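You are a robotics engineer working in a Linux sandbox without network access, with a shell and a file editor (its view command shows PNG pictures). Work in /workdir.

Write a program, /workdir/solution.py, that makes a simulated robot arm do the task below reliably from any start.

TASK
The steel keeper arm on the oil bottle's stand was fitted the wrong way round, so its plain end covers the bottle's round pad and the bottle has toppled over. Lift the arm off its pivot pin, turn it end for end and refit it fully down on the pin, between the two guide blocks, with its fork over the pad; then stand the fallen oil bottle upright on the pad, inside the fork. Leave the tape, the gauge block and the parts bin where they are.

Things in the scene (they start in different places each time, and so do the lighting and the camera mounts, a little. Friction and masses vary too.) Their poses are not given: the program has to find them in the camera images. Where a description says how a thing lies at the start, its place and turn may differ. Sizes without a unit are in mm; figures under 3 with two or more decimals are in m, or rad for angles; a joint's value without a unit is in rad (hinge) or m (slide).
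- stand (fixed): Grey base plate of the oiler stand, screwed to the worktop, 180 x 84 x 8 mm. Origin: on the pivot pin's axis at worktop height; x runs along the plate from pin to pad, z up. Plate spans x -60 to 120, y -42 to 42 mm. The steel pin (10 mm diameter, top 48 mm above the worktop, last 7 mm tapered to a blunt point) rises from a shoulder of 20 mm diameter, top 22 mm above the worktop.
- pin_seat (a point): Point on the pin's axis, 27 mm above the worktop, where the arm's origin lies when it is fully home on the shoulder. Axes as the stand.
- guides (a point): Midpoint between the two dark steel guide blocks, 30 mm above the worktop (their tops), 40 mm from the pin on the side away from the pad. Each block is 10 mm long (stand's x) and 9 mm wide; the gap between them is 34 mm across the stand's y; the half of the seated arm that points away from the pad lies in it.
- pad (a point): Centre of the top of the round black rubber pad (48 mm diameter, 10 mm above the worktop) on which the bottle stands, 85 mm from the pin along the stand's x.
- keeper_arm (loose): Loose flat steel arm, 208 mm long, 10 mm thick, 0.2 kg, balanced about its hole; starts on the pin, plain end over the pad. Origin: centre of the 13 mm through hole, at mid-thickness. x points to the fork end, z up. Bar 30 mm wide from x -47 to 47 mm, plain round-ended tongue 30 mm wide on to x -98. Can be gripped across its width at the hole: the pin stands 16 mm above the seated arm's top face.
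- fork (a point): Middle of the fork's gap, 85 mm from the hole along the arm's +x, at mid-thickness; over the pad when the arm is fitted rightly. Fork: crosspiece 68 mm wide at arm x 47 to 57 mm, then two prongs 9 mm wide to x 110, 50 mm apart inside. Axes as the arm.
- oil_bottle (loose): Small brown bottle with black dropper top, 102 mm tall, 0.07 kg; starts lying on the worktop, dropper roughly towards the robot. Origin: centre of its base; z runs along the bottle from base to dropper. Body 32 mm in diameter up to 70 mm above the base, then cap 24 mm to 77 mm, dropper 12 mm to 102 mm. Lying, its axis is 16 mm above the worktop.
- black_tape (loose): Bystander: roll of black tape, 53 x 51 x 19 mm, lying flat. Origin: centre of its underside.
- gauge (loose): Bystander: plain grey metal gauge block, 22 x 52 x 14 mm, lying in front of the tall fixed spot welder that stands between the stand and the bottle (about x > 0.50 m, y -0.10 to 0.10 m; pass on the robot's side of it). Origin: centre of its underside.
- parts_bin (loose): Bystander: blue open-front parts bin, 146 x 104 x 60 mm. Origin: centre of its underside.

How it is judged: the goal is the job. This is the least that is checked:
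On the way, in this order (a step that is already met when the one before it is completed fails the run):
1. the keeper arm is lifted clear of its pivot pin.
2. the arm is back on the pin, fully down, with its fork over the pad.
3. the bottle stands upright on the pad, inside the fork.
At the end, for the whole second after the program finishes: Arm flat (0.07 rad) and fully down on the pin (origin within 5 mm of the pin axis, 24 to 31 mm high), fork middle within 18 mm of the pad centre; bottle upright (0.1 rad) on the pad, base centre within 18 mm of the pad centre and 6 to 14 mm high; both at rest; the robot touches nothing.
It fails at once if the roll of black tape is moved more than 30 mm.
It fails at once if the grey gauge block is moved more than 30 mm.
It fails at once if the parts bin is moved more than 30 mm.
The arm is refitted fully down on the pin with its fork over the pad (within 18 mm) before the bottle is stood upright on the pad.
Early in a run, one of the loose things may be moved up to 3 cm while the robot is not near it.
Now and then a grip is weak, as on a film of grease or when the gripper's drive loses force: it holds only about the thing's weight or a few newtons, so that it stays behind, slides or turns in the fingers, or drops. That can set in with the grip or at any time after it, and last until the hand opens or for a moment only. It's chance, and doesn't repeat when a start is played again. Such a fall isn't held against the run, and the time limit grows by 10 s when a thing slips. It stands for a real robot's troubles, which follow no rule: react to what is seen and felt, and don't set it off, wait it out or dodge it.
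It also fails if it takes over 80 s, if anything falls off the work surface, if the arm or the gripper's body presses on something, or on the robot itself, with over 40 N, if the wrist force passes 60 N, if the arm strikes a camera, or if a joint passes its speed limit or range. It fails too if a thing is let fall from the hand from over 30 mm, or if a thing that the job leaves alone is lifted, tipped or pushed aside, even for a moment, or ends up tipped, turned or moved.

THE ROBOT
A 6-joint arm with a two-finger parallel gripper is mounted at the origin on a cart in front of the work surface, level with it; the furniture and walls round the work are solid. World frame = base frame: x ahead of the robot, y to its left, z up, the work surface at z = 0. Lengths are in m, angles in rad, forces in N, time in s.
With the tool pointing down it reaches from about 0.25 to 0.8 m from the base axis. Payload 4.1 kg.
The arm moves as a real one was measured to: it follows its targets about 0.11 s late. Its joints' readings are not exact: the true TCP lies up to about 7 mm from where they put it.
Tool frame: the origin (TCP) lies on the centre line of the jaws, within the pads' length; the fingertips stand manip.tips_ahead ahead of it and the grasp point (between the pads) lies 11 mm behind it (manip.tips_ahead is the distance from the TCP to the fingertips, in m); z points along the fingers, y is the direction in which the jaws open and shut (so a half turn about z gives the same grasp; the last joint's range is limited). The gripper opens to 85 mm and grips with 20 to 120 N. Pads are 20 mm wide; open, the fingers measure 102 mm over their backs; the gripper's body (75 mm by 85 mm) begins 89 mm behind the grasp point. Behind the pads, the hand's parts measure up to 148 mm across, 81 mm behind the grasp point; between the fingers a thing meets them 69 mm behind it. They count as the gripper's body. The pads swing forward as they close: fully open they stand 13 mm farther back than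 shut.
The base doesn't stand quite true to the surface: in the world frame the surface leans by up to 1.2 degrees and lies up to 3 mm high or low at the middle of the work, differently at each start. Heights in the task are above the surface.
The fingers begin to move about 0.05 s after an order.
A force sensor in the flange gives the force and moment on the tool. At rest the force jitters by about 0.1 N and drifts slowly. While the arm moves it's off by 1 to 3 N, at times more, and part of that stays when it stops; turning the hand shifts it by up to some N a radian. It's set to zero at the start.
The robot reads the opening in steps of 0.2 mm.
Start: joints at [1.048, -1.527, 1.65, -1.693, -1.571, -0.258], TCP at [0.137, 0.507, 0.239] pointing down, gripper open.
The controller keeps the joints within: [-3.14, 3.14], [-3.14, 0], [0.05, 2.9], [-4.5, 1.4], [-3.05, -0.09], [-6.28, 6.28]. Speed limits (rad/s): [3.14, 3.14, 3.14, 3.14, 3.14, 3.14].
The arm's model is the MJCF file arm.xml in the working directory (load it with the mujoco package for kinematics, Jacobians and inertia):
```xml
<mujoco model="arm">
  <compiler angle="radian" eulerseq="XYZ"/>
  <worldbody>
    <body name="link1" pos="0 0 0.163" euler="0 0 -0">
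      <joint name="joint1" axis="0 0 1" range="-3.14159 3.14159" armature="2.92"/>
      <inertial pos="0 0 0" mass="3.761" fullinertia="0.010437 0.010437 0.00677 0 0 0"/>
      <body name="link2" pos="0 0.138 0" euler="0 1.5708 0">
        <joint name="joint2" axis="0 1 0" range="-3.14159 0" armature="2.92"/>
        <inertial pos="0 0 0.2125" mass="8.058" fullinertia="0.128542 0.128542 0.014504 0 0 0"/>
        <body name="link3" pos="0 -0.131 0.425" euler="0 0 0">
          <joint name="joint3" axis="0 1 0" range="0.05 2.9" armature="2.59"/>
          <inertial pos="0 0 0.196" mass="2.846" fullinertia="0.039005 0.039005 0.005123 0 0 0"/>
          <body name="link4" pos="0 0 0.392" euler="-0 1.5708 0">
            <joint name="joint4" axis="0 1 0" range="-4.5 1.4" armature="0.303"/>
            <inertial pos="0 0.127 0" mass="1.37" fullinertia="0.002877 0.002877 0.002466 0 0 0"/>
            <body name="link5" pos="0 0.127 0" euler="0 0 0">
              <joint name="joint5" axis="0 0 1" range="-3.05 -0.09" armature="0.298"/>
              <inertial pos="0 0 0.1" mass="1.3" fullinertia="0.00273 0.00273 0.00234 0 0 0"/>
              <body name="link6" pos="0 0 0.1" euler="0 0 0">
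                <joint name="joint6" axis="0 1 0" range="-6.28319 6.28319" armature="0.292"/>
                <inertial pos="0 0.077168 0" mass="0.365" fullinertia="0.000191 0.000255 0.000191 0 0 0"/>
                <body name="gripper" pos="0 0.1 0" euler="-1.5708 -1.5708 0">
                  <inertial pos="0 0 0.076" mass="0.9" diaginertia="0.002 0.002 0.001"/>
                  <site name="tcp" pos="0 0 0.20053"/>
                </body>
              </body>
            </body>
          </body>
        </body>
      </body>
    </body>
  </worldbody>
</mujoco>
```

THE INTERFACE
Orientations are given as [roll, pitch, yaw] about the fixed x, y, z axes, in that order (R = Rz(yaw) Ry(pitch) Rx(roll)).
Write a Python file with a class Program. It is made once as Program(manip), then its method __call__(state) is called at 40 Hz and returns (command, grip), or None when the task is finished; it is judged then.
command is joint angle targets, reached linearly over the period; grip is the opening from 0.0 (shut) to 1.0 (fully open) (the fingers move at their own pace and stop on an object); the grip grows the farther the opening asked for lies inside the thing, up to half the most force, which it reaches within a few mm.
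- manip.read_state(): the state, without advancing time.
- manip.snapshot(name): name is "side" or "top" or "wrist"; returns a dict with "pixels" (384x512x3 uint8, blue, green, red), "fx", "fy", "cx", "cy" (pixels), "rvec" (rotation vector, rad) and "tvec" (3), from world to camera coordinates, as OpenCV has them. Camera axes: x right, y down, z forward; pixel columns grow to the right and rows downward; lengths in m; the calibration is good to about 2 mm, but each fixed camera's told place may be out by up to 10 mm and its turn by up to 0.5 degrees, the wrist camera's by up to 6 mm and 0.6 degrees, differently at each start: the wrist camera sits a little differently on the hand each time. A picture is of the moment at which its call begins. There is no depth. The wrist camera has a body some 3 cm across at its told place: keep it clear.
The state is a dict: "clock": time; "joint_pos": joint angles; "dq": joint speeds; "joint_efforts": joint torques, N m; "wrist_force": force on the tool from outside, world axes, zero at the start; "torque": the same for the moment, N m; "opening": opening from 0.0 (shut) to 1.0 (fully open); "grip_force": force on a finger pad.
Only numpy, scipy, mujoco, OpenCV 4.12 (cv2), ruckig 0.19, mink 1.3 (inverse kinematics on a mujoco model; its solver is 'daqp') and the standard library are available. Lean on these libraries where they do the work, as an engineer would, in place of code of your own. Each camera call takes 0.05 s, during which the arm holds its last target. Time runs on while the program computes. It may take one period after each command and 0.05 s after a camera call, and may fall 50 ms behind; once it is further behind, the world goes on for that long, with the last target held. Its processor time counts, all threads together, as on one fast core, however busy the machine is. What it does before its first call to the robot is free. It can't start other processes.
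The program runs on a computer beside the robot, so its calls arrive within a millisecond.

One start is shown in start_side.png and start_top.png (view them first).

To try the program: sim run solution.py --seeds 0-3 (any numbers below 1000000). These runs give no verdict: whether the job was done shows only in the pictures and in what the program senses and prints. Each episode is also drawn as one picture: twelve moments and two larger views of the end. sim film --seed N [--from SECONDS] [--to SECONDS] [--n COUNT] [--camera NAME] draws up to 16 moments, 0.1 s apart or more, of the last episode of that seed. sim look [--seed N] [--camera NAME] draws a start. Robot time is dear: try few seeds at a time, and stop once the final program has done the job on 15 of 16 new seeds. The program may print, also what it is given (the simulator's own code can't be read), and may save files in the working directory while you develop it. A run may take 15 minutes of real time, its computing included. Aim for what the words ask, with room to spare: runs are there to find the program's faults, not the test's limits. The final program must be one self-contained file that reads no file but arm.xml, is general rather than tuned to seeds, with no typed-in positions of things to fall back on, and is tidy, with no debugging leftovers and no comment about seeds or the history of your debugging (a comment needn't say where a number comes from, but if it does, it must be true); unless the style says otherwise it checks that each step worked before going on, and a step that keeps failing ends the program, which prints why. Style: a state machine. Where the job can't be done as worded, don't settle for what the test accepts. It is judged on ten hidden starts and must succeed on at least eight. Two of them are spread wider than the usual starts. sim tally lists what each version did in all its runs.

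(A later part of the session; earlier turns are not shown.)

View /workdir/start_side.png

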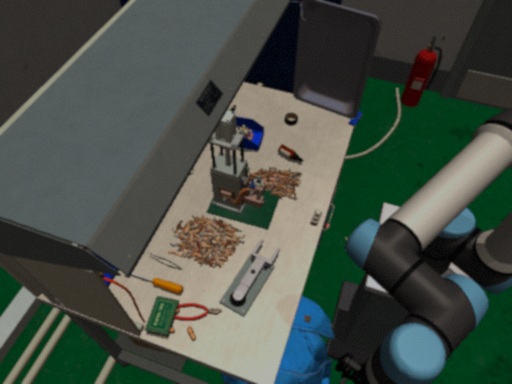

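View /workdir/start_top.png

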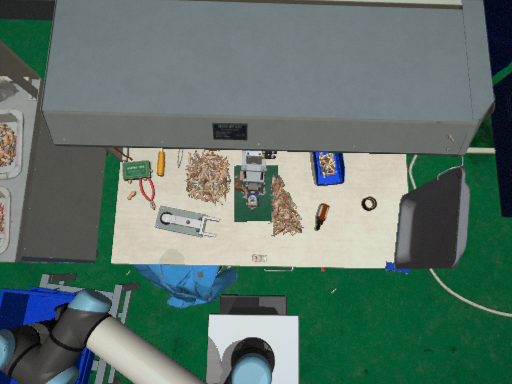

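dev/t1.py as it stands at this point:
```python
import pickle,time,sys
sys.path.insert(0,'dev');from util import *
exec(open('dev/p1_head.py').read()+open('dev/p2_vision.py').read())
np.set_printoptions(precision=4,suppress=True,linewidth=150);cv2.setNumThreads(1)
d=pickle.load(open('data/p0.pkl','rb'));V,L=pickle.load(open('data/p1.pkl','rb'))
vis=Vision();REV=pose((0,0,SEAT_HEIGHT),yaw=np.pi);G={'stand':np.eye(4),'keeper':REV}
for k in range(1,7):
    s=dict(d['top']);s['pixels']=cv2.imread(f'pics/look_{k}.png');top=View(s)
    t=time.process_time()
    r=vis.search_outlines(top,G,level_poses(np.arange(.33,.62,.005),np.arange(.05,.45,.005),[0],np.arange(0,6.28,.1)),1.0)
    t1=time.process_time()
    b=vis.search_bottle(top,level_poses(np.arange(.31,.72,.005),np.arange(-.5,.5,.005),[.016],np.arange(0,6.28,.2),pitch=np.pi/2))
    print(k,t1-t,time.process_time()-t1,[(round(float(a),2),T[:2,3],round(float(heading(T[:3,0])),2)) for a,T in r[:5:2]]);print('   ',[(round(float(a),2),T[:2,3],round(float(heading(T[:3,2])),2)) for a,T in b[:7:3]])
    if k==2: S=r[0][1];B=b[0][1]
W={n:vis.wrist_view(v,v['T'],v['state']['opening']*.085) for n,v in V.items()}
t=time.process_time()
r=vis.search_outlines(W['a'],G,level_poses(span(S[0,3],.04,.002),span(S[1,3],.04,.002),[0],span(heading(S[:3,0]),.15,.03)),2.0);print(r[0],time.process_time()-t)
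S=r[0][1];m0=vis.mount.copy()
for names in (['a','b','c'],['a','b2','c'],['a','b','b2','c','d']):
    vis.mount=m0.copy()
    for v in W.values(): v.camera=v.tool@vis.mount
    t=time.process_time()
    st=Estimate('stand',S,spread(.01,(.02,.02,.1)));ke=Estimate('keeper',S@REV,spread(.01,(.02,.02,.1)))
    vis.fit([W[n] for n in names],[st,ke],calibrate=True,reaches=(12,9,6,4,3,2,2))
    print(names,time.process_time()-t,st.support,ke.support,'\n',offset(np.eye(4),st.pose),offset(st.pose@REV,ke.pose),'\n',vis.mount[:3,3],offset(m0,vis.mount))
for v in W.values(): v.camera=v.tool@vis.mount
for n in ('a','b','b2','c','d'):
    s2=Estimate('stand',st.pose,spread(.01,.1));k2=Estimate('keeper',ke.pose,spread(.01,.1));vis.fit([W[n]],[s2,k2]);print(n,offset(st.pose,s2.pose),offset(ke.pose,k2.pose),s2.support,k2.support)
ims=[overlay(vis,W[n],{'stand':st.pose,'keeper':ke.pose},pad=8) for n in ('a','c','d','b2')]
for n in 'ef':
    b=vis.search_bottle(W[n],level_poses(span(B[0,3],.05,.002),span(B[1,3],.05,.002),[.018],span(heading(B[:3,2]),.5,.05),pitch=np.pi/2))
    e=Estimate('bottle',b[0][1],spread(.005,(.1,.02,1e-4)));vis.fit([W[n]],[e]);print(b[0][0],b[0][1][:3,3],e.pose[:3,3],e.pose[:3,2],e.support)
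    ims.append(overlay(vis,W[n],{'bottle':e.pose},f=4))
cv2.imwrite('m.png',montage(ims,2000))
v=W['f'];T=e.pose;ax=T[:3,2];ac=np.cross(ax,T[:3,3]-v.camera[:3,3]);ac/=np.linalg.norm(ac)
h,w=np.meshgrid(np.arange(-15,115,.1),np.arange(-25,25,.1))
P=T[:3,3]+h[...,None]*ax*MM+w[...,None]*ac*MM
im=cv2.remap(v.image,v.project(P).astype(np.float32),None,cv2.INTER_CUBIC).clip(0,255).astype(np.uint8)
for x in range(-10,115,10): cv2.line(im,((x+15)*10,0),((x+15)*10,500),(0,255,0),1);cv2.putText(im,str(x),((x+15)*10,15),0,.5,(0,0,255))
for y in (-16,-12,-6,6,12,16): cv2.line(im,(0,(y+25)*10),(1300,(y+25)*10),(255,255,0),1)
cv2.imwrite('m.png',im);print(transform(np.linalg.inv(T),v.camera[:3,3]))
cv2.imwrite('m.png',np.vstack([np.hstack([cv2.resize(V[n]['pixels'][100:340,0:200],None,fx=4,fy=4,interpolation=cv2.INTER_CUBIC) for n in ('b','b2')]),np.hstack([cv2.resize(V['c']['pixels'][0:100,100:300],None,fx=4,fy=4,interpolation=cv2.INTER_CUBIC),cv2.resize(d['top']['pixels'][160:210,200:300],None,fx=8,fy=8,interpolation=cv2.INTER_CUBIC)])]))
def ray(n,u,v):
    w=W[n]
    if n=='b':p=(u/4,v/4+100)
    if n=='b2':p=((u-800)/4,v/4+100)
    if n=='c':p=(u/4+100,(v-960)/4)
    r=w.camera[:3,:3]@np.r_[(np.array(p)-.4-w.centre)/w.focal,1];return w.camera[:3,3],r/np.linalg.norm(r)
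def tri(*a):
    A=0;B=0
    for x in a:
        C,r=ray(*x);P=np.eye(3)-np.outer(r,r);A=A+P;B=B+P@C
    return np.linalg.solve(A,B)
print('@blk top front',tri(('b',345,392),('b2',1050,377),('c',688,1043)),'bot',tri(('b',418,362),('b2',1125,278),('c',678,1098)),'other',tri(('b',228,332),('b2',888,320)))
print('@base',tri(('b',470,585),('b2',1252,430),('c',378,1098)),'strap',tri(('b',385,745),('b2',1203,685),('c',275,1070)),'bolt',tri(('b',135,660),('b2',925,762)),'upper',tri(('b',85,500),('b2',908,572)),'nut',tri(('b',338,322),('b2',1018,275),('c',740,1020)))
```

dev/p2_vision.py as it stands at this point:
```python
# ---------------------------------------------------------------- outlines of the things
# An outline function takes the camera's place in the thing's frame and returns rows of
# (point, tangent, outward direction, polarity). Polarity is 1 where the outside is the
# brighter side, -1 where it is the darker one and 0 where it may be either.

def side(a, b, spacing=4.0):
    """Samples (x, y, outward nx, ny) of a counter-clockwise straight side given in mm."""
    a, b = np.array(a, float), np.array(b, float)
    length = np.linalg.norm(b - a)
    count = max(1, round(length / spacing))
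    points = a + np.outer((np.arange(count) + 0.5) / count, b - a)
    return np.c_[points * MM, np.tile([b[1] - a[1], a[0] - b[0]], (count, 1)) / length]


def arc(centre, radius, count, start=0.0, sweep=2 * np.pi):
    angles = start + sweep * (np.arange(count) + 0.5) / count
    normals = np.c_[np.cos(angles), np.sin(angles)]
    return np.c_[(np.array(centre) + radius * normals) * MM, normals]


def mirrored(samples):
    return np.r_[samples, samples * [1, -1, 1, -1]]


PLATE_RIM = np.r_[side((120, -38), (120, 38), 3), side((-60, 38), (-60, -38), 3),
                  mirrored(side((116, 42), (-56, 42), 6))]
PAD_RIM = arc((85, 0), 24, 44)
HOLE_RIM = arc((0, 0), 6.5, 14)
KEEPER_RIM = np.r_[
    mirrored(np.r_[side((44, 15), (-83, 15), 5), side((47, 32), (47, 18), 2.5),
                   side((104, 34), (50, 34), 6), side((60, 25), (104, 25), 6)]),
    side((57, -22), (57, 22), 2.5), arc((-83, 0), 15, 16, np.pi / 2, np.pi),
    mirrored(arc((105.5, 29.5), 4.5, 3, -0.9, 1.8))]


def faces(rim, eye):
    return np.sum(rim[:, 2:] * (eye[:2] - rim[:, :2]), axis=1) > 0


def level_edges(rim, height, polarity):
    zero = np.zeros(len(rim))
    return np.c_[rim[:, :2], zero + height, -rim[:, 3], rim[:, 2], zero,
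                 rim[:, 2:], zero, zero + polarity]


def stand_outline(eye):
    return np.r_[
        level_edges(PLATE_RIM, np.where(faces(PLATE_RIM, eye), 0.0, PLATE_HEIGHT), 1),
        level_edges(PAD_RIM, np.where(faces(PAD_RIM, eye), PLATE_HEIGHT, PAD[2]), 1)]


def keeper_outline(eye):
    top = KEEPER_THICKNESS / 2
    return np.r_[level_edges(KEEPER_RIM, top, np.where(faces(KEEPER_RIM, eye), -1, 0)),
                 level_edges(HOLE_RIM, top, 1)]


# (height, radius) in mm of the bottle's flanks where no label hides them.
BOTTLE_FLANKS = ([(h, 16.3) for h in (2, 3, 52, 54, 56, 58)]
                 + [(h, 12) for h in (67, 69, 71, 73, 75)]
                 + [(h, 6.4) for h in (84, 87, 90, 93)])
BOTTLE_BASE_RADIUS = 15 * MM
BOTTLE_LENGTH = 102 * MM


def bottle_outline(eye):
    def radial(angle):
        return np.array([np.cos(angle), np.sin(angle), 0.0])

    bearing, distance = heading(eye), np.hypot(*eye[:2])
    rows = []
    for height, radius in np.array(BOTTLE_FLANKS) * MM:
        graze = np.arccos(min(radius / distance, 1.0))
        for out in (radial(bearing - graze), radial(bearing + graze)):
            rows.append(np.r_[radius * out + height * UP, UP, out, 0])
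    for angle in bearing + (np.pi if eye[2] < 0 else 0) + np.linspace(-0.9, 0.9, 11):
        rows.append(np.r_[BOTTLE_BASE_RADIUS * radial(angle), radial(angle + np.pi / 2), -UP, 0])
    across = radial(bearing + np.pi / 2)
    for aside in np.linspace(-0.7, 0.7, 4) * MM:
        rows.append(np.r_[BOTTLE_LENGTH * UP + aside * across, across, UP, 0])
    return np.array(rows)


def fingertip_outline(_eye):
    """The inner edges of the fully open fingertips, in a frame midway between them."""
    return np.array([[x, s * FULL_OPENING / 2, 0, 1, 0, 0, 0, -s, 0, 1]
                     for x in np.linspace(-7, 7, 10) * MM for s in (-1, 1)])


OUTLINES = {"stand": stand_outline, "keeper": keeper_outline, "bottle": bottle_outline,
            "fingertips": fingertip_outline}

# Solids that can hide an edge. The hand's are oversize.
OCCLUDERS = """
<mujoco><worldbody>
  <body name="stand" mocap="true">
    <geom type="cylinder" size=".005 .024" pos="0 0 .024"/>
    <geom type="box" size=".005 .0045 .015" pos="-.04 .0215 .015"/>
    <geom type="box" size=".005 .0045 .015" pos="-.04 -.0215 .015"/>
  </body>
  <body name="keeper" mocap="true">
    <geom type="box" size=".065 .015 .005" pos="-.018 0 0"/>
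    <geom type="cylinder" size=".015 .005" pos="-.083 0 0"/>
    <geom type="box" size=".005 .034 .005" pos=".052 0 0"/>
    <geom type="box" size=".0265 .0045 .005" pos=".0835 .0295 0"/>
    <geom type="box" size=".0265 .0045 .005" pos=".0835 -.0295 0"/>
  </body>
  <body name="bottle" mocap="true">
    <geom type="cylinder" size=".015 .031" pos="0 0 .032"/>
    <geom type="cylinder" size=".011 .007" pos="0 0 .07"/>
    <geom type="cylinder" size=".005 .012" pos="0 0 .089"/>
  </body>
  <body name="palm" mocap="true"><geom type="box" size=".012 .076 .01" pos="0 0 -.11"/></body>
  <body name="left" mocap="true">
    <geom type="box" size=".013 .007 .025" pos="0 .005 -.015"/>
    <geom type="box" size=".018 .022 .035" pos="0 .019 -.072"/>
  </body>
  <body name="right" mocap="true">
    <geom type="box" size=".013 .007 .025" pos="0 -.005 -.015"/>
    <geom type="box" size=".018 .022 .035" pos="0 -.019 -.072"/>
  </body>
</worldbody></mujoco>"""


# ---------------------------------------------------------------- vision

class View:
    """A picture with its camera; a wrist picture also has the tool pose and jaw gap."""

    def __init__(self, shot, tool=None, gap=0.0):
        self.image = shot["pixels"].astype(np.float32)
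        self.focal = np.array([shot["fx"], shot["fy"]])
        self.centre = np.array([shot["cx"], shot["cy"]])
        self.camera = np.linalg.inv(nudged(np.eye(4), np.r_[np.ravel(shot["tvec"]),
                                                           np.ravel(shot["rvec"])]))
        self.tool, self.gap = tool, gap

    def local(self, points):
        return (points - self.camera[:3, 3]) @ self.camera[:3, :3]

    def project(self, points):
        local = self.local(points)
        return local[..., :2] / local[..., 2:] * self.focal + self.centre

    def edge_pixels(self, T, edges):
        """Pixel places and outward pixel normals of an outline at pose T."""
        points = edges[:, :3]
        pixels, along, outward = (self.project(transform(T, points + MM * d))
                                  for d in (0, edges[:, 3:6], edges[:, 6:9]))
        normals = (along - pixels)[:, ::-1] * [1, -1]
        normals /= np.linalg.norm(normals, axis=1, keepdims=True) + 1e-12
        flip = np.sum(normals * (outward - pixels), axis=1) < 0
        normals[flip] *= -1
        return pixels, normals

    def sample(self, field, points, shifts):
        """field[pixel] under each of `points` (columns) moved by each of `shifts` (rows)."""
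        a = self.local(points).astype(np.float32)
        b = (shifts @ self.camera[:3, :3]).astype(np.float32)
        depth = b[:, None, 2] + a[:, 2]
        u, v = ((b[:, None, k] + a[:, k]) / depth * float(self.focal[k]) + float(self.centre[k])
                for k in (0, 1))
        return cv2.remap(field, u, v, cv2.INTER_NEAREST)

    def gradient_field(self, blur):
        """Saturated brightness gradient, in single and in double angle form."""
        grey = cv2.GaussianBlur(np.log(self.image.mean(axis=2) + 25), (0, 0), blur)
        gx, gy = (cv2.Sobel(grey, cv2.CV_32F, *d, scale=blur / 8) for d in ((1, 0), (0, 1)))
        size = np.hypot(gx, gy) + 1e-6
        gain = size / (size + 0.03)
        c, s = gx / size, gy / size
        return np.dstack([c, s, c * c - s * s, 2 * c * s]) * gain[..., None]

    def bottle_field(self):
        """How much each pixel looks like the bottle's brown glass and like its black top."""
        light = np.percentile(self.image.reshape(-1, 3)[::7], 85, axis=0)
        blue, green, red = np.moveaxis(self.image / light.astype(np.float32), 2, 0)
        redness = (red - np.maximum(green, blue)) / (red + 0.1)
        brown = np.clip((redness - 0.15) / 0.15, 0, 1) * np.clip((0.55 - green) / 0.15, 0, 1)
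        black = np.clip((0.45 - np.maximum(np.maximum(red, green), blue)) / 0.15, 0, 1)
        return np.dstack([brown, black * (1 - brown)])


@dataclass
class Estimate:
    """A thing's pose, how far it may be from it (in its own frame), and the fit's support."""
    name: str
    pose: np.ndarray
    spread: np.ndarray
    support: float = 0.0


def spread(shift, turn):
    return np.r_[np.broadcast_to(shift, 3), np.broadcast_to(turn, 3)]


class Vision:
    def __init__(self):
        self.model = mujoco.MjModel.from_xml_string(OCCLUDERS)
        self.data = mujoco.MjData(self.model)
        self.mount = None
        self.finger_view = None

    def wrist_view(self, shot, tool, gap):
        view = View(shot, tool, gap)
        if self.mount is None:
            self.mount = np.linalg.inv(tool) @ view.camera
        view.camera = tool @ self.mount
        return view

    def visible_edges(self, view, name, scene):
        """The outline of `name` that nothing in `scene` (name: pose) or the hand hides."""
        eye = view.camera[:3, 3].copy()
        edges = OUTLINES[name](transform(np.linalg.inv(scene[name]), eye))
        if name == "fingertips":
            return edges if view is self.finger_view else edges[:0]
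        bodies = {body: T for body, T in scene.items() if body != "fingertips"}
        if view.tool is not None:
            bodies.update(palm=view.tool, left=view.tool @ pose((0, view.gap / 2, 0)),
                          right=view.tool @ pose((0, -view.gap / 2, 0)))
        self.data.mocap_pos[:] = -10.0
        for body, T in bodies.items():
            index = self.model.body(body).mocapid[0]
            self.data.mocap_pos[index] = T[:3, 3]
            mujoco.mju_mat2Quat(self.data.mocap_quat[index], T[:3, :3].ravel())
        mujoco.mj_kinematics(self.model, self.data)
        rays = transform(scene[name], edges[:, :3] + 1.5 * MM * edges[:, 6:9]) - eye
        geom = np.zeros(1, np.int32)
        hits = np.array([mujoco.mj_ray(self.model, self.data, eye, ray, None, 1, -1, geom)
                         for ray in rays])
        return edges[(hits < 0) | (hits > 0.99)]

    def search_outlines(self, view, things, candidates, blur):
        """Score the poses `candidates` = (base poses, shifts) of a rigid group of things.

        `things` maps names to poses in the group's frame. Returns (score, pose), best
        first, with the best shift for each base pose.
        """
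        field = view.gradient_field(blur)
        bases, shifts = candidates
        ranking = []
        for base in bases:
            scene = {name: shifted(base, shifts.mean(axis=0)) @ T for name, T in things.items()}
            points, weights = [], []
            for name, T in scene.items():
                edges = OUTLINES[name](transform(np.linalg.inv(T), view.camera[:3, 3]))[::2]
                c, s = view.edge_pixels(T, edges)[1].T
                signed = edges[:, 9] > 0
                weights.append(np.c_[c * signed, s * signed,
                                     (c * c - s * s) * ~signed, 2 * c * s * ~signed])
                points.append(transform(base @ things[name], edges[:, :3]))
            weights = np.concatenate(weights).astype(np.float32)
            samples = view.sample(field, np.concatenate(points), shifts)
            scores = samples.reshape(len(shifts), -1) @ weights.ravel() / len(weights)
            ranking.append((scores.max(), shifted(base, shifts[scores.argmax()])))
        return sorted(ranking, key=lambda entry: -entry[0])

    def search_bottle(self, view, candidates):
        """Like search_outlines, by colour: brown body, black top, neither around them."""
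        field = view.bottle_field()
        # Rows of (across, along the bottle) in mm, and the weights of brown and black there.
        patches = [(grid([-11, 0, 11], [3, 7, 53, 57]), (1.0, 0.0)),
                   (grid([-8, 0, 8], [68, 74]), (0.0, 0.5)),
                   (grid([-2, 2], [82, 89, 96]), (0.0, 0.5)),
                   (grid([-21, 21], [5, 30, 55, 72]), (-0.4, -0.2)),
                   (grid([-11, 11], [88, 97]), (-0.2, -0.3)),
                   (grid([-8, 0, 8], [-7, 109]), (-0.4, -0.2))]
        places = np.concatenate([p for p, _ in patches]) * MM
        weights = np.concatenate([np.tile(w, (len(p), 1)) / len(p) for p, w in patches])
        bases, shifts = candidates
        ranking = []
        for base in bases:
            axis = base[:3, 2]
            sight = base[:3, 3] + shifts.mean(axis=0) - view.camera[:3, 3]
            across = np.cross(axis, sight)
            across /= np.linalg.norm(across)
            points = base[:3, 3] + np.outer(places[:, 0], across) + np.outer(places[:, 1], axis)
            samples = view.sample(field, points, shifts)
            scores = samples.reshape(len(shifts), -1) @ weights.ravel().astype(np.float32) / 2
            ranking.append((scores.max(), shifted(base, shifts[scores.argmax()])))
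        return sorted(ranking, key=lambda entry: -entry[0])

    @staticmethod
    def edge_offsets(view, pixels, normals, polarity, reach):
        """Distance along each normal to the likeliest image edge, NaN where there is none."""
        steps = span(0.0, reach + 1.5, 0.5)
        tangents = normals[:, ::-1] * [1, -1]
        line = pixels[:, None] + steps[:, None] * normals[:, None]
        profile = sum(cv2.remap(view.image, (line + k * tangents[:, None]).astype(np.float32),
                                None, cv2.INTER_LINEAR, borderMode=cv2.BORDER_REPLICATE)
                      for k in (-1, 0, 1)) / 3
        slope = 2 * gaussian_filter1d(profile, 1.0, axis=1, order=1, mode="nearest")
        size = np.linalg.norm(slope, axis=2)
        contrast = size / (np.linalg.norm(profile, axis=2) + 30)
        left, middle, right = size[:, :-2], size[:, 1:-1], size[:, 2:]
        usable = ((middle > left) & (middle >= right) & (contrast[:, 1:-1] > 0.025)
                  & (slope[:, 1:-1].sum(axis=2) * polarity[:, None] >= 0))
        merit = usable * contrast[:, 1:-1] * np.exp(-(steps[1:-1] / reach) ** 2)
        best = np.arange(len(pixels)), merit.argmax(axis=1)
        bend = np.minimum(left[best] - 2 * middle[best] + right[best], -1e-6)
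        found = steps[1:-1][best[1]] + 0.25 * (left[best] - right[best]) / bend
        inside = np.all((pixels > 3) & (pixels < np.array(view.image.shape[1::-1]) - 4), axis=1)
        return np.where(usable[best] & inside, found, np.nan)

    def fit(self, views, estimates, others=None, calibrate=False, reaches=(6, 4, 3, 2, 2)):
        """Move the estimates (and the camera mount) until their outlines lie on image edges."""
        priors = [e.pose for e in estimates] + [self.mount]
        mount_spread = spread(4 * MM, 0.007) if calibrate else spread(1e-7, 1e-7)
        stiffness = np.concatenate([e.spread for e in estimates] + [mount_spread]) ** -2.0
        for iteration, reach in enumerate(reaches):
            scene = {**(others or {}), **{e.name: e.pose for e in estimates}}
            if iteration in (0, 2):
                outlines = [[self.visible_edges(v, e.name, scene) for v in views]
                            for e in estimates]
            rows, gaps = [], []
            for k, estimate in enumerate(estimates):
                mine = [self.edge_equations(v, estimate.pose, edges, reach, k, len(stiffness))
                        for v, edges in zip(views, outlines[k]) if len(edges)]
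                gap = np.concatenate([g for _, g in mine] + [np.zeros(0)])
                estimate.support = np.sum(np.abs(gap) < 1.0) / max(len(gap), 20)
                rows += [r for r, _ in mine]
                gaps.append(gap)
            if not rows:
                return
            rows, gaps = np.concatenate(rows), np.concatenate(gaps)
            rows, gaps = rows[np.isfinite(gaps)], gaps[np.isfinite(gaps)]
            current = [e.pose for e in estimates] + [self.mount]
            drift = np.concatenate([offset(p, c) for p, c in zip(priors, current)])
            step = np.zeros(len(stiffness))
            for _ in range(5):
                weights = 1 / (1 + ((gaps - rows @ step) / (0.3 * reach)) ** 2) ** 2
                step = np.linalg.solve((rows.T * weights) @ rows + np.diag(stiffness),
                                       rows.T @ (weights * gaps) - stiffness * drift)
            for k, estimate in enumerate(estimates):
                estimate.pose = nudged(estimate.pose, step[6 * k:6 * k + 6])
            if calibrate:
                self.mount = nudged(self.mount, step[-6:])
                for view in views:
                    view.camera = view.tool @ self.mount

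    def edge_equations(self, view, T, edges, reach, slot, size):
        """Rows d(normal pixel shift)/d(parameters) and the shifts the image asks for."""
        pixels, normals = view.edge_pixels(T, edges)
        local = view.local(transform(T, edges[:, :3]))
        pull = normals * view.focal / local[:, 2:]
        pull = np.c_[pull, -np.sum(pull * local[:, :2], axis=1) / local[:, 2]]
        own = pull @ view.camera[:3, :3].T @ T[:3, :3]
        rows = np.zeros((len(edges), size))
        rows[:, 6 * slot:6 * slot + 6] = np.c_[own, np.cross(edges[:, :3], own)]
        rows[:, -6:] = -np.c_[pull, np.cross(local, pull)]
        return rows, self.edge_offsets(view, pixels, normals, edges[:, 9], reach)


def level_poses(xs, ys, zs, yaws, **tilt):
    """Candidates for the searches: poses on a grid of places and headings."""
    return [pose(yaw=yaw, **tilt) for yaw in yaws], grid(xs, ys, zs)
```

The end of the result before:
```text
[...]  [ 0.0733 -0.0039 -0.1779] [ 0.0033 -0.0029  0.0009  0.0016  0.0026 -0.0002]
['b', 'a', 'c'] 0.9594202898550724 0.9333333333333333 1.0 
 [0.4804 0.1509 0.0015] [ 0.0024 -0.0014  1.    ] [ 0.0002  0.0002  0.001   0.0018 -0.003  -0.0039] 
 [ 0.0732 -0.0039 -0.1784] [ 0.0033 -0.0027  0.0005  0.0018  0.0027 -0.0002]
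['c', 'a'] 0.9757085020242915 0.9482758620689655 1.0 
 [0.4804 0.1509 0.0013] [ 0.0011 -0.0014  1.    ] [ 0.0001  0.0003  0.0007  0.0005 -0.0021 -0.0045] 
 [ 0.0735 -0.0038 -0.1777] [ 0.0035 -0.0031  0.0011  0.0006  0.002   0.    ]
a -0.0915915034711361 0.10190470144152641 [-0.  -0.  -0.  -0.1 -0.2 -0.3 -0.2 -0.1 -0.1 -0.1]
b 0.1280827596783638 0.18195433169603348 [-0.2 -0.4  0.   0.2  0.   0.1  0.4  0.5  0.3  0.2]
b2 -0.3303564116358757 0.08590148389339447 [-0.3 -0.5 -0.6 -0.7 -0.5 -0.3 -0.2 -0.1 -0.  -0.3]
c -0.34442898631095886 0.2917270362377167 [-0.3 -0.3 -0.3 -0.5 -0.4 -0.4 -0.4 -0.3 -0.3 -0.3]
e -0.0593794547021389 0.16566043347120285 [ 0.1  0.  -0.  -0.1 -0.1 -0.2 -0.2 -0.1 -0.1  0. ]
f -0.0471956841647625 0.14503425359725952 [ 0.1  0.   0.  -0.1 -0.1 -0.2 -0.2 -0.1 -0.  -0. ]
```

```bash
cd /workdir; python - <<'E'
s=open('dev/p2_vision.py').read()
a=s.index('def fingertip_outline'); b=s.index('# Solids that can hide')
s=s[:a]+'''OUTLINES = {"stand": stand_outline, "keeper": keeper_outline, "bottle": bottle_outline}

# The inner edges of the fully open fingertips, in a frame midway between them.
FINGERTIP_EDGES = np.array([[x, s * FULL_OPENING / 2, 0, 1, 0, 0, 0, -s, 0, 1]
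                            for s in (-1, 1) for x in np.linspace(-7, 7, 10) * MM])

'''+s[b:]
s=s.replace('''        if name == "fingertips":
            return edges if view is self.finger_view else edges[:0]
        bodies = {body: T for body, T in scene.items() if body != "fingertips"}
''','''        bodies = dict(scene)
''').replace("        self.finger_view = None\n","")
s=s.replace('''    def edge_equations(''','''    def mount_height_error(self, views, tips_ahead):
        """How far the camera sits farther along the tool than its mount says.

        Turning the hand about its axis cannot show this, but the apparent spacing of the
        open fingertips does.
        """
        errors = []
        for view in views:
            tips = view.tool @ pose((0, 0, tips_ahead))
            pixels, normals = view.edge_pixels(tips, FINGERTIP_EDGES)
            inward = self.edge_offsets(view, pixels, normals, FINGERTIP_EDGES[:, 9], 12)
            depth = view.local(tips[:3, 3])[2]
            expected = view.focal[0] * FULL_OPENING / depth
            seen = expected - inward.reshape(2, -1).sum(axis=0)
            errors += list(depth * (1 - expected / seen[np.isfinite(seen)]) / self.mount[2, 2])
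        return np.median(errors) if errors else np.nan

    def best_fit(self, views, starts, others):
        """Fit each of the rival estimates; an earlier one wins unless clearly worse."""
        best = None
        for estimate in starts:
            self.fit(views, [estimate], others)
            if best is None or estimate.support > best.support + 0.05:
                best = estimate
        return best

    def edge_equations(''')
open('dev/p2_vision.py','w').write(s)
E
cat > dev/p3_motion.py <<'E'
# ---------------------------------------------------------------- motion

# Collision bit masks.
FURNITURE, TABLE, TRUNK, FOREARM = 1, 2, 4, 8
CLEARANCE = 8 * MM

# Fixed furniture to keep away from, as (low corner, high corner, mask).
KEEP_OUT = [((0.30, -0.56, -0.10), (1.00, 0.55, 0.00), TABLE),
            ((0.60, -0.58, 0.45), (1.00, 0.56, 0.90), FURNITURE),     # hood
            ((0.64, 0.50, 0.00), (1.00, 0.56, 0.50), FURNITURE),      # hood's side wall
            ((0.31, -0.62, 0.00), (0.60, -0.48, 0.46), FURNITURE),    # upright tray
            ((0.52, -0.01, 0.00), (0.60, 0.04, 0.19), FURNITURE),     # welder's head
            ((0.58, -0.04, 0.00), (0.72, 0.08, 0.42), FURNITURE)]     # welder's column

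# Capsules round the links, as (body, from, to, radius, is, keeps clear of).
OUTER = FURNITURE | TABLE | TRUNK
LINK_CAPSULES = [("world", (0, 0, 0), (0, 0, 0.18), 0.075, TRUNK, 0),
                 ("link2", (0, -0.10, 0), (0, 0.02, 0), 0.06, TRUNK, 0),
                 ("link2", (0, 0, 0), (0, 0, 0.425), 0.055, TRUNK, FURNITURE),
                 ("link3", (0, 0, 0), (0, 0, 0.392), 0.045, FOREARM, FURNITURE | TABLE),
                 ("link4", (0, -0.02, 0), (0, 0.12, 0), 0.045, 0, OUTER),
                 ("link5", (0, 0, -0.01), (0, 0, 0.11), 0.045, 0, OUTER),
                 ("link5", (0, -0.02, 0.1), (0, 0.06, 0.1), 0.042, 0, OUTER)]

# Boxes round the hand, as (centre, half sizes, keeps clear of), in the flange's frame.
HAND_BOXES = [((0, 0, 0.05), (0.038, 0.043, 0.05), OUTER | FOREARM),
              ((0, 0, 0.125), (0.02, 0.074, 0.025), OUTER | FOREARM),
              ((0, 0, 0.18), (0.011, 0.04, 0.028), FURNITURE | TRUNK)]


class Planner:
    """Turns tool waypoints into checked joint paths, one row per control period."""

    JOINT_LOW = np.array([-3.14, -3.14, 0.05, -4.5, -3.05, -6.28]) + 0.04
    JOINT_HIGH = np.array([3.14, 0.0, 2.9, 1.4, -0.09, 6.28]) - 0.04
    JOINT_SPEED = 2.3

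    def __init__(self):
        spec = mujoco.MjSpec.from_file("arm.xml")
        shape = mujoco.mjtGeom

        def add(body, contype, conaffinity, **geometry):
            spec.body(body).add_geom(contype=contype, conaffinity=conaffinity, **geometry)

        for low, high, mask in KEEP_OUT:
            add("world", mask, 0, type=shape.mjGEOM_BOX, pos=np.add(low, high) / 2,
                size=np.subtract(high, low) / 2)
        for body, start, end, radius, kind, avoids in LINK_CAPSULES:
            add(body, kind, avoids, type=shape.mjGEOM_CAPSULE, fromto=start + end,
                size=(radius, 0, 0), margin=CLEARANCE if avoids else 0)
        for centre, half, avoids in HAND_BOXES:
            add("gripper", 0, avoids, type=shape.mjGEOM_BOX, pos=centre, size=half,
                margin=CLEARANCE)
        add("gripper", 0, OUTER | FOREARM, name="camera", type=shape.mjGEOM_SPHERE,
            size=(0.025, 0, 0), pos=(0.05, 0, 0.02), margin=CLEARANCE)
        self.spec = spec
        self.task = mink.FrameTask("tcp", "site", position_cost=1.0, orientation_cost=0.3)
        self.compile()

    def compile(self):
        self.model = self.spec.compile()
        self.configuration = mink.Configuration(self.model)

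    def place_camera(self, mount):
        self.spec.geom("camera").pos = mount[:3, 3] + self.model.site("tcp").pos
        self.compile()

    def tool_pose(self, q):
        self.configuration.update(np.array(q))
        return self.configuration.get_transform_frame_to_world("tcp", "site").as_matrix()

    def solve(self, T, q):
        """The joints near q that put the tool at T, clear of everything, or None."""
        self.configuration.update(np.array(q))
        self.task.set_target(mink.SE3.from_matrix(T))
        for _ in range(30):
            step = mink.solve_ik(self.configuration, [self.task], 1.0, "daqp", 1e-8, limits=[])
            size = np.abs(step).max()
            self.configuration.integrate_inplace(step * min(1.0, 0.4 / (size + 1e-12)), 1.0)
            if size < 3e-3:
                break
        else:
            return None
        q = self.configuration.q
        mujoco.mj_collision(self.model, self.configuration.data)
        in_range = np.all((q > self.JOINT_LOW) & (q < self.JOINT_HIGH))
        return q if in_range and self.configuration.data.ncon == 0 else None

    @staticmethod
    def coordinates(T, near_yaw):
        """(x, y, z, roll, pitch, yaw) of a tool pose, with no jump while it points down."""
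        roll, pitch, yaw = Rotation.from_matrix(T[:3, :3]).as_euler("xyz")
        return np.r_[T[:3, 3], wrapped(roll, np.pi), pitch, wrapped(yaw, near_yaw)]

    @staticmethod
    def profile(change, speed):
        """Steps per period of a straight, jerk-limited move through `change`."""
        request, trajectory = ruckig.InputParameter(1), ruckig.Trajectory(1)
        distance, turn = np.linalg.norm(change[:3]) + 1e-6, np.linalg.norm(change[3:]) + 1e-6
        request.target_position = [1.0]
        request.max_velocity = [min(speed / distance, 2.0 / turn, 20.0)]
        request.max_acceleration = [min(1.0 / distance, 5.0 / turn, 200.0)]
        request.max_jerk = [min(8.0 / distance, 40.0 / turn, 2000.0)]
        ruckig.Ruckig(1).calculate(request, trajectory)
        times = np.linspace(0, trajectory.duration, int(trajectory.duration / PERIOD) + 2)
        return np.outer(np.diff([trajectory.at_time(t)[0][0] for t in times]), change)

    def plan(self, q, waypoints, speed):
        """A path from joints q through the poses, rounding the corners; None if blocked."""
        # The yaw is unwound with the last joint, then kept within one fixed turn.
        start = self.coordinates(self.tool_pose(q), q[0] - q[5])
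        here, steps = start, np.zeros((0, 6))
        for T in waypoints:
            there = self.coordinates(T, YAW_CENTRE)
            leg = self.profile(there - here, speed)
            overlap = min(len(steps) // 3, len(leg) // 3, 12)
            steps = np.r_[steps, np.zeros((len(leg) - overlap, 6))]
            steps[-len(leg):] += leg
            here = there
        points = np.r_[[start], start + np.cumsum(steps, axis=0)]
        knots = np.unique(np.r_[np.arange(0, len(points), 3), len(points) - 1])
        joints = [q]
        for point in points[knots[1:]]:
            joints.append(self.solve(pose(point[:3], *point[3:]), joints[-1]))
            if joints[-1] is None:
                return None
        path = PchipInterpolator(knots, joints)
        peak = np.abs(np.diff(path(np.arange(len(points))), axis=0)).max() / PERIOD
        count = int(np.ceil(knots[-1] * max(1.0, peak / self.JOINT_SPEED)))
        return path(np.linspace(0, knots[-1], count + 1)[1:])


def downward(position, yaw, pitch=0.0):
    """A tool pose pointing down with the camera toward `yaw`; pitch lowers the camera."""
    return pose(position, np.pi, pitch, yaw)


class Robot:
    """The arm and hand. Its actions are generators that yield once per control period."""

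    BUMP_FORCE = 25.0

    def __init__(self, manip):
        self.manip = manip
        self.planner = Planner()
        self.vision = Vision()
        self.state = None
        self.target = None
        self.grip = 1.0
        self.held_width = None

    @property
    def tool(self):
        return self.planner.tool_pose(self.state["joint_pos"])

    @property
    def gap(self):
        return self.state["opening"] * FULL_OPENING

    @property
    def force(self):
        return np.array(self.state["wrist_force"])

    @property
    def grip_lost(self):
        return self.held_width is not None and self.gap < self.held_width - 5 * MM

    def look(self):
        """A wrist picture."""
        self.state = self.manip.read_state()
        return self.vision.wrist_view(self.manip.snapshot("wrist"), self.tool, self.gap)

    def wait(self, seconds):
        for _ in range(round(seconds / PERIOD)):
            yield

    def settle(self):
        for _ in range(24):
            yield
            if (np.abs(self.state["joint_pos"] - self.target).max() < 6e-4
                    and np.abs(self.state["dq"]).max() < 0.015):
                return

    def halt(self):
        """Stop at once, where the arm is rather than where it was told to be."""
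        self.target = np.array(self.state["joint_pos"])
        yield from self.wait(0.15)

    def plan(self, waypoints, speed=0.45):
        return self.planner.plan(self.target, waypoints, speed)

    def follow(self, path):
        if path is None:
            raise StepFailed("there is no clear path for the arm")
        rest = self.force
        for index, self.target in enumerate(path):
            yield
            if np.linalg.norm(self.force - rest) > self.BUMP_FORCE:
                yield from self.halt()
                raise StepFailed("the hand bumped into something")
            if self.grip_lost:
                yield from self.brake(path[index:])
                break
        yield from self.settle()
        if self.grip_lost:
            raise StepFailed("the thing slipped out of the fingers")

    def brake(self, path):
        """Come to rest smoothly along what remains of a path."""
        for progress in np.cumsum(np.linspace(0.9, 0.1, 9)):
            self.target = np.array([np.interp(progress, np.arange(len(path)), joint)
                                    for joint in path.T])
            yield

    def move(self, *waypoints, speed=0.45):
        yield from self.follow(self.plan(waypoints, speed))

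    def probe(self, goal, speed, limit, rest=None):
        """Move slowly to `goal`; stop on contact and return its force, else None."""
        path = self.plan([goal], speed)
        if path is None:
            raise StepFailed("there is no clear path for the arm")
        rest = self.force if rest is None else rest
        for self.target in itertools.chain(path, [path[-1]] * 6):
            yield
            contact = self.force - rest
            if np.linalg.norm(contact) > limit or self.grip_lost:
                yield from self.halt()
                if self.grip_lost:
                    raise StepFailed("the thing slipped out of the fingers")
                return contact
        return None

    def set_gap(self, gap):
        self.grip, self.held_width = gap / FULL_OPENING, None

    def fingers_still(self):
        yield from self.wait(0.15)
        recent = []
        while len(recent) < 60 and (len(recent) < 5 or np.ptp(recent[-5:]) > 0.3 * MM):
            recent.append(self.gap)
            yield

    def open(self, gap):
        self.set_gap(gap)
        yield from self.fingers_still()

    def grasp(self, width):
        self.grip = 0.0
        yield from self.fingers_still()
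        if abs(self.gap - width) > 4 * MM:
            raise StepFailed(f"the jaws closed to {self.gap / MM:.0f} mm, not {width / MM:.0f}")
        self.held_width = self.gap


E
cat > dev/p4_task.py <<'E'
# ---------------------------------------------------------------- the task

SEATED = pose((0, 0, SEAT_HEIGHT))
REVERSED = pose((0, 0, SEAT_HEIGHT), yaw=np.pi)
KEEPER_GRASP = pose((0, 0, -4 * MM), roll=np.pi)    # the tool in the keeper's frame
KEEPER_LIFT = 46 * MM           # leaves the keeper's underside 20 mm above the pin
KEEPER_SWEEP = 115 * MM
KEEPER_JAWS = 48 * MM
BOTTLE_JAWS = 58 * MM
BOTTLE_GRIP_HEIGHT = 47 * MM    # above its base; keeps the fingertips above the fork
VIEW_HEIGHT = 0.10
CARRY_HEIGHT = 0.115
LANE_X = 0.42                   # the way past the welder, on the robot's side of it
CREEP = 0.010                   # speed at which a contact is met
MIN_SUPPORT = 0.6
MAX_FAILURES = 4


def bottle_grasp(bottle, outward, slant, flipped):
    """The tool pose that grips the bottle from `outward`, at `slant` to its axis.

    The hand leans toward the dropper, so that it is still above the worktop once the
    bottle has been stood up. The camera is on the base's side unless `flipped`.
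    """
    axis, c, s = bottle[:3, 2], np.cos(slant), np.sin(slant)
    z = -c * axis - s * outward
    x = (c * outward - s * axis) * (-1 if flipped else 1)
    lowest_corner = 7 * MM * s + 10 * MM * c
    T = np.eye(4)
    T[:3, :3] = np.c_[x, np.cross(z, x), z]
    T[:3, 3] = (bottle[:3, 3] + BOTTLE_GRIP_HEIGHT * axis
                + (lowest_corner + 6 * MM - BOTTLE_RADIUS) * outward)
    return T


def backed_off(T, distance):
    return T @ pose((0, 0, -distance))


def at_height(T, height):
    return shifted(T, (height - T[2, 3]) * UP)


def is_upright(bottle):
    return bottle[2, 2] > 0.85


class Program:
    """Each state is a generator method that returns the next state's name (None: done).

    A state whose check fails raises StepFailed and the machine goes to ON_FAILURE[state].
    """

    ON_FAILURE = {
        "survey": "survey", "calibrate": "survey",
        "grip_keeper": "free_keeper", "lift_keeper": "free_keeper",
        "turn_keeper": "free_keeper", "seat_keeper": "free_keeper",
        "free_keeper": "free_keeper", "inspect_keeper": "inspect_keeper",
        "find_bottle": "clear_view", "clear_view": "find_bottle",
        "grip_bottle": "free_bottle", "carry_bottle": "free_bottle",
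        "place_bottle": "free_bottle", "free_bottle": "free_bottle",
        "inspect_bottle": "find_bottle"}

    def __init__(self, manip):
        self.manip = manip
        self.robot = Robot(manip)
        self.vision = self.robot.vision
        self.stand = self.keeper = self.bottle = None     # poses in the world
        self.in_hand = None                               # pose of the held thing in the tool
        self.machine = self.run()

    def __call__(self, state):
        self.robot.state = state
        if self.robot.target is None:
            self.robot.target = np.array(state["joint_pos"])
        if next(self.machine, "finished") == "finished":
            return None
        return self.robot.target, self.robot.grip

    def run(self):
        state, failures = "survey", dict.fromkeys(self.ON_FAILURE, 0)
        while state is not None:
            try:
                state = yield from getattr(self, state)()
            except StepFailed as reason:
                failures[state] += 1
                print(f"{self.robot.state['clock']:.1f} s: {state} failed: {reason}")
                if failures[state] >= MAX_FAILURES:
                    print(f"Giving up: {state} failed {MAX_FAILURES} times.")
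                    return
                state = self.ON_FAILURE[state]
                yield
        print(f"Done after {self.robot.state['clock']:.1f} s.")

    # ---- the stand

    @property
    def stand_yaw(self):
        return heading(self.stand[:3, 0])

    @property
    def fixture(self):
        return {"stand": self.stand, "keeper": self.keeper}

    def over_pin(self, yaw, height=VIEW_HEIGHT):
        return downward(self.stand[:3, 3] + height * UP, yaw)

    def survey(self):
        """Find the stand, with the keeper reversed on it, in the top camera."""
        self.robot.look()
        self.robot.planner.place_camera(self.vision.mount)
        (x0, x1), (_, y1) = WORKTOP
        places = level_poses(np.arange(x0, x1, 0.005), np.arange(0.0, y1, 0.005), [0.0],
                             np.arange(0, 2 * np.pi, 0.1))
        score, self.stand = self.vision.search_outlines(
            View(self.manip.snapshot("top")), {"stand": np.eye(4), "keeper": REVERSED},
            places, blur=1.0)[0]
        yield
        if score < 0.25:
            raise StepFailed("the top camera does not show the stand")
        return "calibrate"

    def calibrate(self):
        """View the stand from three turns of the hand; fit it and the camera mount together."""
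        robot, views = self.robot, []
        robot.set_gap(FULL_OPENING)
        yield from robot.move(self.over_pin(self.stand_yaw, 0.11))
        views.append(robot.look())
        x, y = self.stand[:2, 3]
        places = level_poses(span(x, 0.044, 0.002), span(y, 0.044, 0.002), [0.0],
                             span(self.stand_yaw, 0.18, 0.03))
        self.stand = self.vision.search_outlines(
            views[0], {"stand": np.eye(4), "keeper": REVERSED}, places, blur=2.0)[0][1]
        for turn, height in ((np.pi / 2, 0.10), (np.pi, 0.08)):
            yield from robot.move(self.over_pin(self.stand_yaw + turn, height))
            views.append(robot.look())
        loose = spread(0.01, (0.006, 0.006, 0.1))
        stand = Estimate("stand", self.stand, loose)
        keeper = Estimate("keeper", self.stand @ REVERSED, loose)
        self.vision.fit(views, [stand, keeper], calibrate=True,
                        reaches=(16, 13, 10, 8, 6, 4, 3, 2, 2))
        error = self.vision.mount_height_error(views, self.manip.tips_ahead - OPEN_TIPS_SETBACK)
        if stand.support < MIN_SUPPORT or not abs(error) < 0.012:
            raise StepFailed("the wrist pictures do not fit the stand")
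        self.vision.mount[2, 3] += error
        self.stand, self.keeper = (shifted(e.pose, -error * UP) for e in (stand, keeper))
        return "grip_keeper" if keeper.support > MIN_SUPPORT else "inspect_keeper"

    # ---- the keeper arm

    def grip_keeper(self):
        robot = self.robot
        grasp = self.keeper @ KEEPER_GRASP
        robot.set_gap(KEEPER_JAWS)
        yield from robot.move(backed_off(grasp, 0.05), backed_off(grasp, 8 * MM), speed=0.2)
        if (yield from robot.probe(grasp, 1.5 * CREEP, limit=6.0)) is not None:
            yield from robot.move(backed_off(robot.tool, 4 * MM))
        yield from robot.grasp(KEEPER_WIDTH)
        self.in_hand = np.linalg.inv(robot.tool) @ self.keeper
        return "lift_keeper"

    def measure_held_keeper(self, view):
        """Update the keeper's pose in the hand, whether or not it has slipped there."""
        pitches = [view.tool @ pose(roll=np.pi, pitch=p) for p in span(0.0, 0.7, 0.07)]
        slides = grid(span(0.0, 0.04, 0.0015), [0.0], span(0.0, 0.009, 0.003))
        found = self.vision.search_outlines(
            view, {"keeper": np.eye(4)}, (pitches, slides @ view.tool[:3, :3].T), blur=1.5)
        firm = spread((3 * MM, 1 * MM, 0.7 * MM), (0.005, 0.005, 0.02))
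        slipped = spread((5 * MM, 1 * MM, 5 * MM), (0.01, 0.1, 0.02))
        keeper = self.vision.best_fit(
            [view], [Estimate("keeper", view.tool @ self.in_hand, firm)]
            + [Estimate("keeper", T, slipped) for _, T in found[:2]], {"stand": self.stand})
        if keeper.support < MIN_SUPPORT:
            raise StepFailed("the keeper is not seen in the hand")
        self.keeper, self.in_hand = keeper.pose, np.linalg.inv(view.tool) @ keeper.pose
        moved = offset(np.linalg.inv(KEEPER_GRASP), self.in_hand)
        if abs(moved[0]) > 0.018 or abs(moved[4]) > 0.3:
            raise StepFailed("the keeper has slipped too far in the fingers")

    def carry_keeper_to(self, keeper):
        return keeper @ np.linalg.inv(self.in_hand)

    def lift_keeper(self):
        robot = self.robot
        rise = self.stand[2, 3] + SEAT_HEIGHT + KEEPER_LIFT - self.keeper[2, 3]
        yield from robot.move(shifted(robot.tool, max(rise, 0.01) * UP), speed=0.08)
        self.measure_held_keeper(robot.look())
        if self.keeper[2, 3] - self.stand[2, 3] < PIN_HEIGHT + KEEPER_THICKNESS / 2 + 8 * MM:
            raise StepFailed("the keeper did not come up clear of the pin")
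        return "turn_keeper"

    def turning_shift(self):
        """The smallest shift from the pin that lets the keeper swing clear of the furniture."""
        centre = self.stand[:2, 3].copy()
        for low, high, mask in KEEP_OUT:
            if mask == FURNITURE and low[2] < CARRY_HEIGHT:
                away = centre - np.clip(centre, low[:2], high[:2])
                distance = np.linalg.norm(away) + 1e-9
                centre += away / distance * max(0.0, KEEPER_SWEEP - distance)
        return np.r_[centre - self.stand[:2, 3], 0.0]

    def turn_keeper(self):
        robot = self.robot
        goal = self.carry_keeper_to(self.stand @ pose((0, 0, SEAT_HEIGHT + KEEPER_LIFT)))
        shift = self.turning_shift()
        if np.linalg.norm(shift) > 2 * MM:
            yield from robot.move(shifted(robot.tool, shift))
            yield from robot.move(shifted(goal, shift))
        yield from robot.move(goal)
        return "seat_keeper"

    def refit_stand(self, view, others):
        """Re-measure the stand from the arm's present posture, whose errors differ."""
        stand = Estimate("stand", self.stand, spread((3 * MM, 3 * MM, 0.5 * MM), 0.003))
        self.vision.fit([view], [stand], others)
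        if stand.support > MIN_SUPPORT:
            self.stand = stand.pose

    def seat_keeper(self):
        """Line the hole up with the pin by sight, then lower it by feel."""
        robot = self.robot
        view = robot.look()
        self.measure_held_keeper(view)
        self.refit_stand(view, {"keeper": self.keeper})
        home = self.carry_keeper_to(self.stand @ SEATED)
        axis = self.stand[:3, 2]
        above_pin = PIN_HEIGHT + KEEPER_THICKNESS / 2 - SEAT_HEIGHT + 3 * MM
        yield from robot.move(shifted(home, above_pin * axis), speed=0.1)
        rest = robot.force
        for _ in range(6):
            contact = None
            for height, speed in ((4 * MM, 1.8 * CREEP), (-4 * MM, CREEP)):
                goal = shifted(home, height * axis)
                if contact is None and goal[2, 3] < robot.tool[2, 3]:
                    contact = yield from robot.probe(goal, speed, 6.0, rest)
            if contact is None or robot.tool[2, 3] < home[2, 3] + 2.5 * MM:
                yield from robot.open(KEEPER_JAWS)
                return "inspect_keeper"
            sideways = contact * [1, 1, 0]
            if np.linalg.norm(sideways) < 0.25 * np.linalg.norm(contact):
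                break
            give = 0.7 * MM * sideways / np.linalg.norm(sideways)
            home = shifted(home, give)
            yield from robot.move(shifted(robot.tool, give + 1 * MM * UP))
        raise StepFailed("the keeper does not go down on the pin")

    def set_down(self, lowest, jaws):
        """Lower whatever is still held until it rests on something, and let it go."""
        robot = self.robot
        if robot.held_width is not None and not robot.grip_lost:
            floor = at_height(robot.tool, self.stand[2, 3] + lowest)
            yield from robot.probe(floor, 2 * CREEP, limit=5.0)
        yield from robot.open(max(jaws, min(robot.gap + 0.015, FULL_OPENING)))

    def free_keeper(self):
        yield from self.set_down(0.015, KEEPER_JAWS)
        return "inspect_keeper"

    def locate_keeper(self, views, anywhere):
        """The keeper's best fit: on the pin at any heading, or also lying round it."""
        x, y, z = self.stand[:3, 3]
        reach, heights = (0.1, (0.01, 0.022, 0.034)) if anywhere else (0.004, (0.027, 0.035))
        places = level_poses(span(x, reach, 0.004), span(y, reach, 0.004), z + np.array(heights),
                             np.arange(0, 2 * np.pi, 0.07))
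        found = self.vision.search_outlines(views[-1], {"keeper": np.eye(4)}, places, blur=2.5)
        loose = spread(0.01, 0.15)
        starts = [Estimate("keeper", T, loose) for _, T in found[:6 if anywhere else 2]]
        for start in starts:
            self.vision.fit(views, [start], {"stand": self.stand}, reaches=(14, 12, 10, 8))
        return self.vision.best_fit(views, starts, {"stand": self.stand})

    def keeper_is_seated(self):
        error = offset(self.stand @ SEATED, self.keeper)
        return (np.linalg.norm(error[:2]) < 3.5 * MM and abs(error[2]) < 3 * MM
                and np.linalg.norm(error[3:5]) < 0.05 and abs(error[5]) < 0.1)

    def inspect_keeper(self):
        """Look at where the keeper is: go on if it is fitted rightly, else grip it again."""
        robot = self.robot
        yaw = heading(robot.tool[:3, 0])
        yield from robot.move(at_height(robot.tool, self.stand[2, 3] + 0.08),
                              self.over_pin(yaw), speed=0.25)
        views = [robot.look()]
        keeper = Estimate("keeper", self.stand @ SEATED, spread(4 * MM, (0.015, 0.015, 0.05)))
        self.vision.fit(views, [keeper], {"stand": self.stand})
        self.keeper = keeper.pose
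        if keeper.support > 0.8 and self.keeper_is_seated():
            return "find_bottle"
        robot.set_gap(FULL_OPENING)
        turn = 1.0 if wrapped(yaw, YAW_CENTRE) < YAW_CENTRE else -1.0
        yield from robot.move(self.over_pin(yaw + turn, 0.15))
        views.append(robot.look())
        keeper = self.locate_keeper(views, anywhere=False)
        if keeper.support < 0.8:
            keeper = max(keeper, self.locate_keeper(views, anywhere=True),
                         key=lambda estimate: estimate.support)
        if keeper.support < MIN_SUPPORT:
            raise StepFailed("the keeper is not to be seen near the stand")
        self.keeper = keeper.pose
        if self.keeper_is_seated():
            return "find_bottle"
        self.refits += 1
        if self.refits > MAX_FAILURES:
            raise StepFailed("the keeper is still not seated")
        return "grip_keeper"

    # ---- the bottle

    def search_bottle(self, view, xs, ys, turn_step):
        """The best (score, pose) of the bottle lying or standing on the given grid."""
        bases, shifts = level_poses(xs, ys, [0.0], np.arange(0, 2 * np.pi, turn_step),
                                    position=BOTTLE_RADIUS * UP, pitch=np.pi / 2)
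        return self.vision.search_bottle(view, (bases + [np.eye(4)], shifts))[0]

    def find_bottle(self):
        """Find the bottle roughly, anywhere on the worktop."""
        xs, ys = (np.arange(*limits, 0.005) for limits in WORKTOP)
        views = [lambda: View(self.manip.snapshot("top")), self.robot.look,
                 lambda: View(self.manip.snapshot("side"))]
        for take in views:
            score, self.bottle = self.search_bottle(take(), xs, ys, 0.2)
            yield
            if score > 0.65:
                return "grip_bottle"
        raise StepFailed("no camera shows the bottle")

    def clear_view(self):
        """Take the hand somewhere else, in case it hides the bottle."""
        side = -1 if self.robot.tool[1, 3] > 0 else 1
        goal = downward((LANE_X, 0.2 * side, 0.22), np.pi / 2 * -side)
        yield from self.robot.move(*self.route(goal))
        return "find_bottle"

    def route(self, goal):
        """Waypoints to `goal` that rise first and pass on the robot's side of the welder."""
        tool = self.robot.tool
        height = self.stand[2, 3] + CARRY_HEIGHT
        waypoints = [at_height(tool, height)] if tool[2, 3] < height - 0.025 else []
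        y0, y1 = tool[1, 3], goal[1, 3]
        yaw0, yaw1 = (self.robot.planner.coordinates(T, YAW_CENTRE)[5] for T in (tool, goal))
        for y in np.array([-0.1, 0.1]) * np.sign(y1 - y0):
            if min(y0, y1) < y < max(y0, y1):
                yaw = yaw0 + (yaw1 - yaw0) * (y - y0) / (y1 - y0)
                waypoints.append(downward((LANE_X, y, height), yaw))
        if goal[2, 3] < height - 0.025:
            waypoints.append(at_height(goal, height))
        return waypoints + [goal]

    def measure_bottle(self, views, reach):
        x, y = self.bottle[:2, 3]
        found = self.search_bottle(views[-1], span(x, reach, 0.003), span(y, reach, 0.003), 0.08)
        if found[0] < 0.5:
            raise StepFailed("the wrist camera does not show the bottle")
        bottle = Estimate("bottle", found[1], spread(5 * MM, (0.04, 0.02, 1e-3)))
        self.vision.fit(views, [bottle], self.fixture, reaches=(8, 6, 4, 3, 2, 2))
        if bottle.support < 0.4:
            raise StepFailed("the wrist pictures do not fit the bottle")
        self.bottle = bottle.pose

    def bottle_grasps(self):
        """Grasps of the bottle, the most comfortable first."""
        axis = self.bottle[:3, 2]
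        if is_upright(self.bottle):
            sides = [np.array([np.cos(a), np.sin(a), 0]) for a in (2.0, 1.2, 2.8, -2.0, -1.2)]
        else:
            sides = [UP]
        for (slant, flipped), side in itertools.product(
                ((0.8, False), (0.95, False), (1.1, False), (1.38, True)), sides):
            outward = side - (side @ axis) * axis
            yield bottle_grasp(self.bottle, outward / np.linalg.norm(outward), slant, flipped)

    def approach_bottle(self, standoff):
        """Go to the first reachable grasp, stopping at standoff(grasp)."""
        robot = self.robot
        for grasp in self.bottle_grasps():
            path = robot.plan(self.route(standoff(grasp)))
            if path is not None and robot.planner.solve(grasp, path[-1]) is not None:
                yield from robot.follow(path)
                return grasp
        raise StepFailed("the bottle is out of reach")

    def grip_bottle(self):
        robot = self.robot
        robot.set_gap(FULL_OPENING)
        ...
E
```

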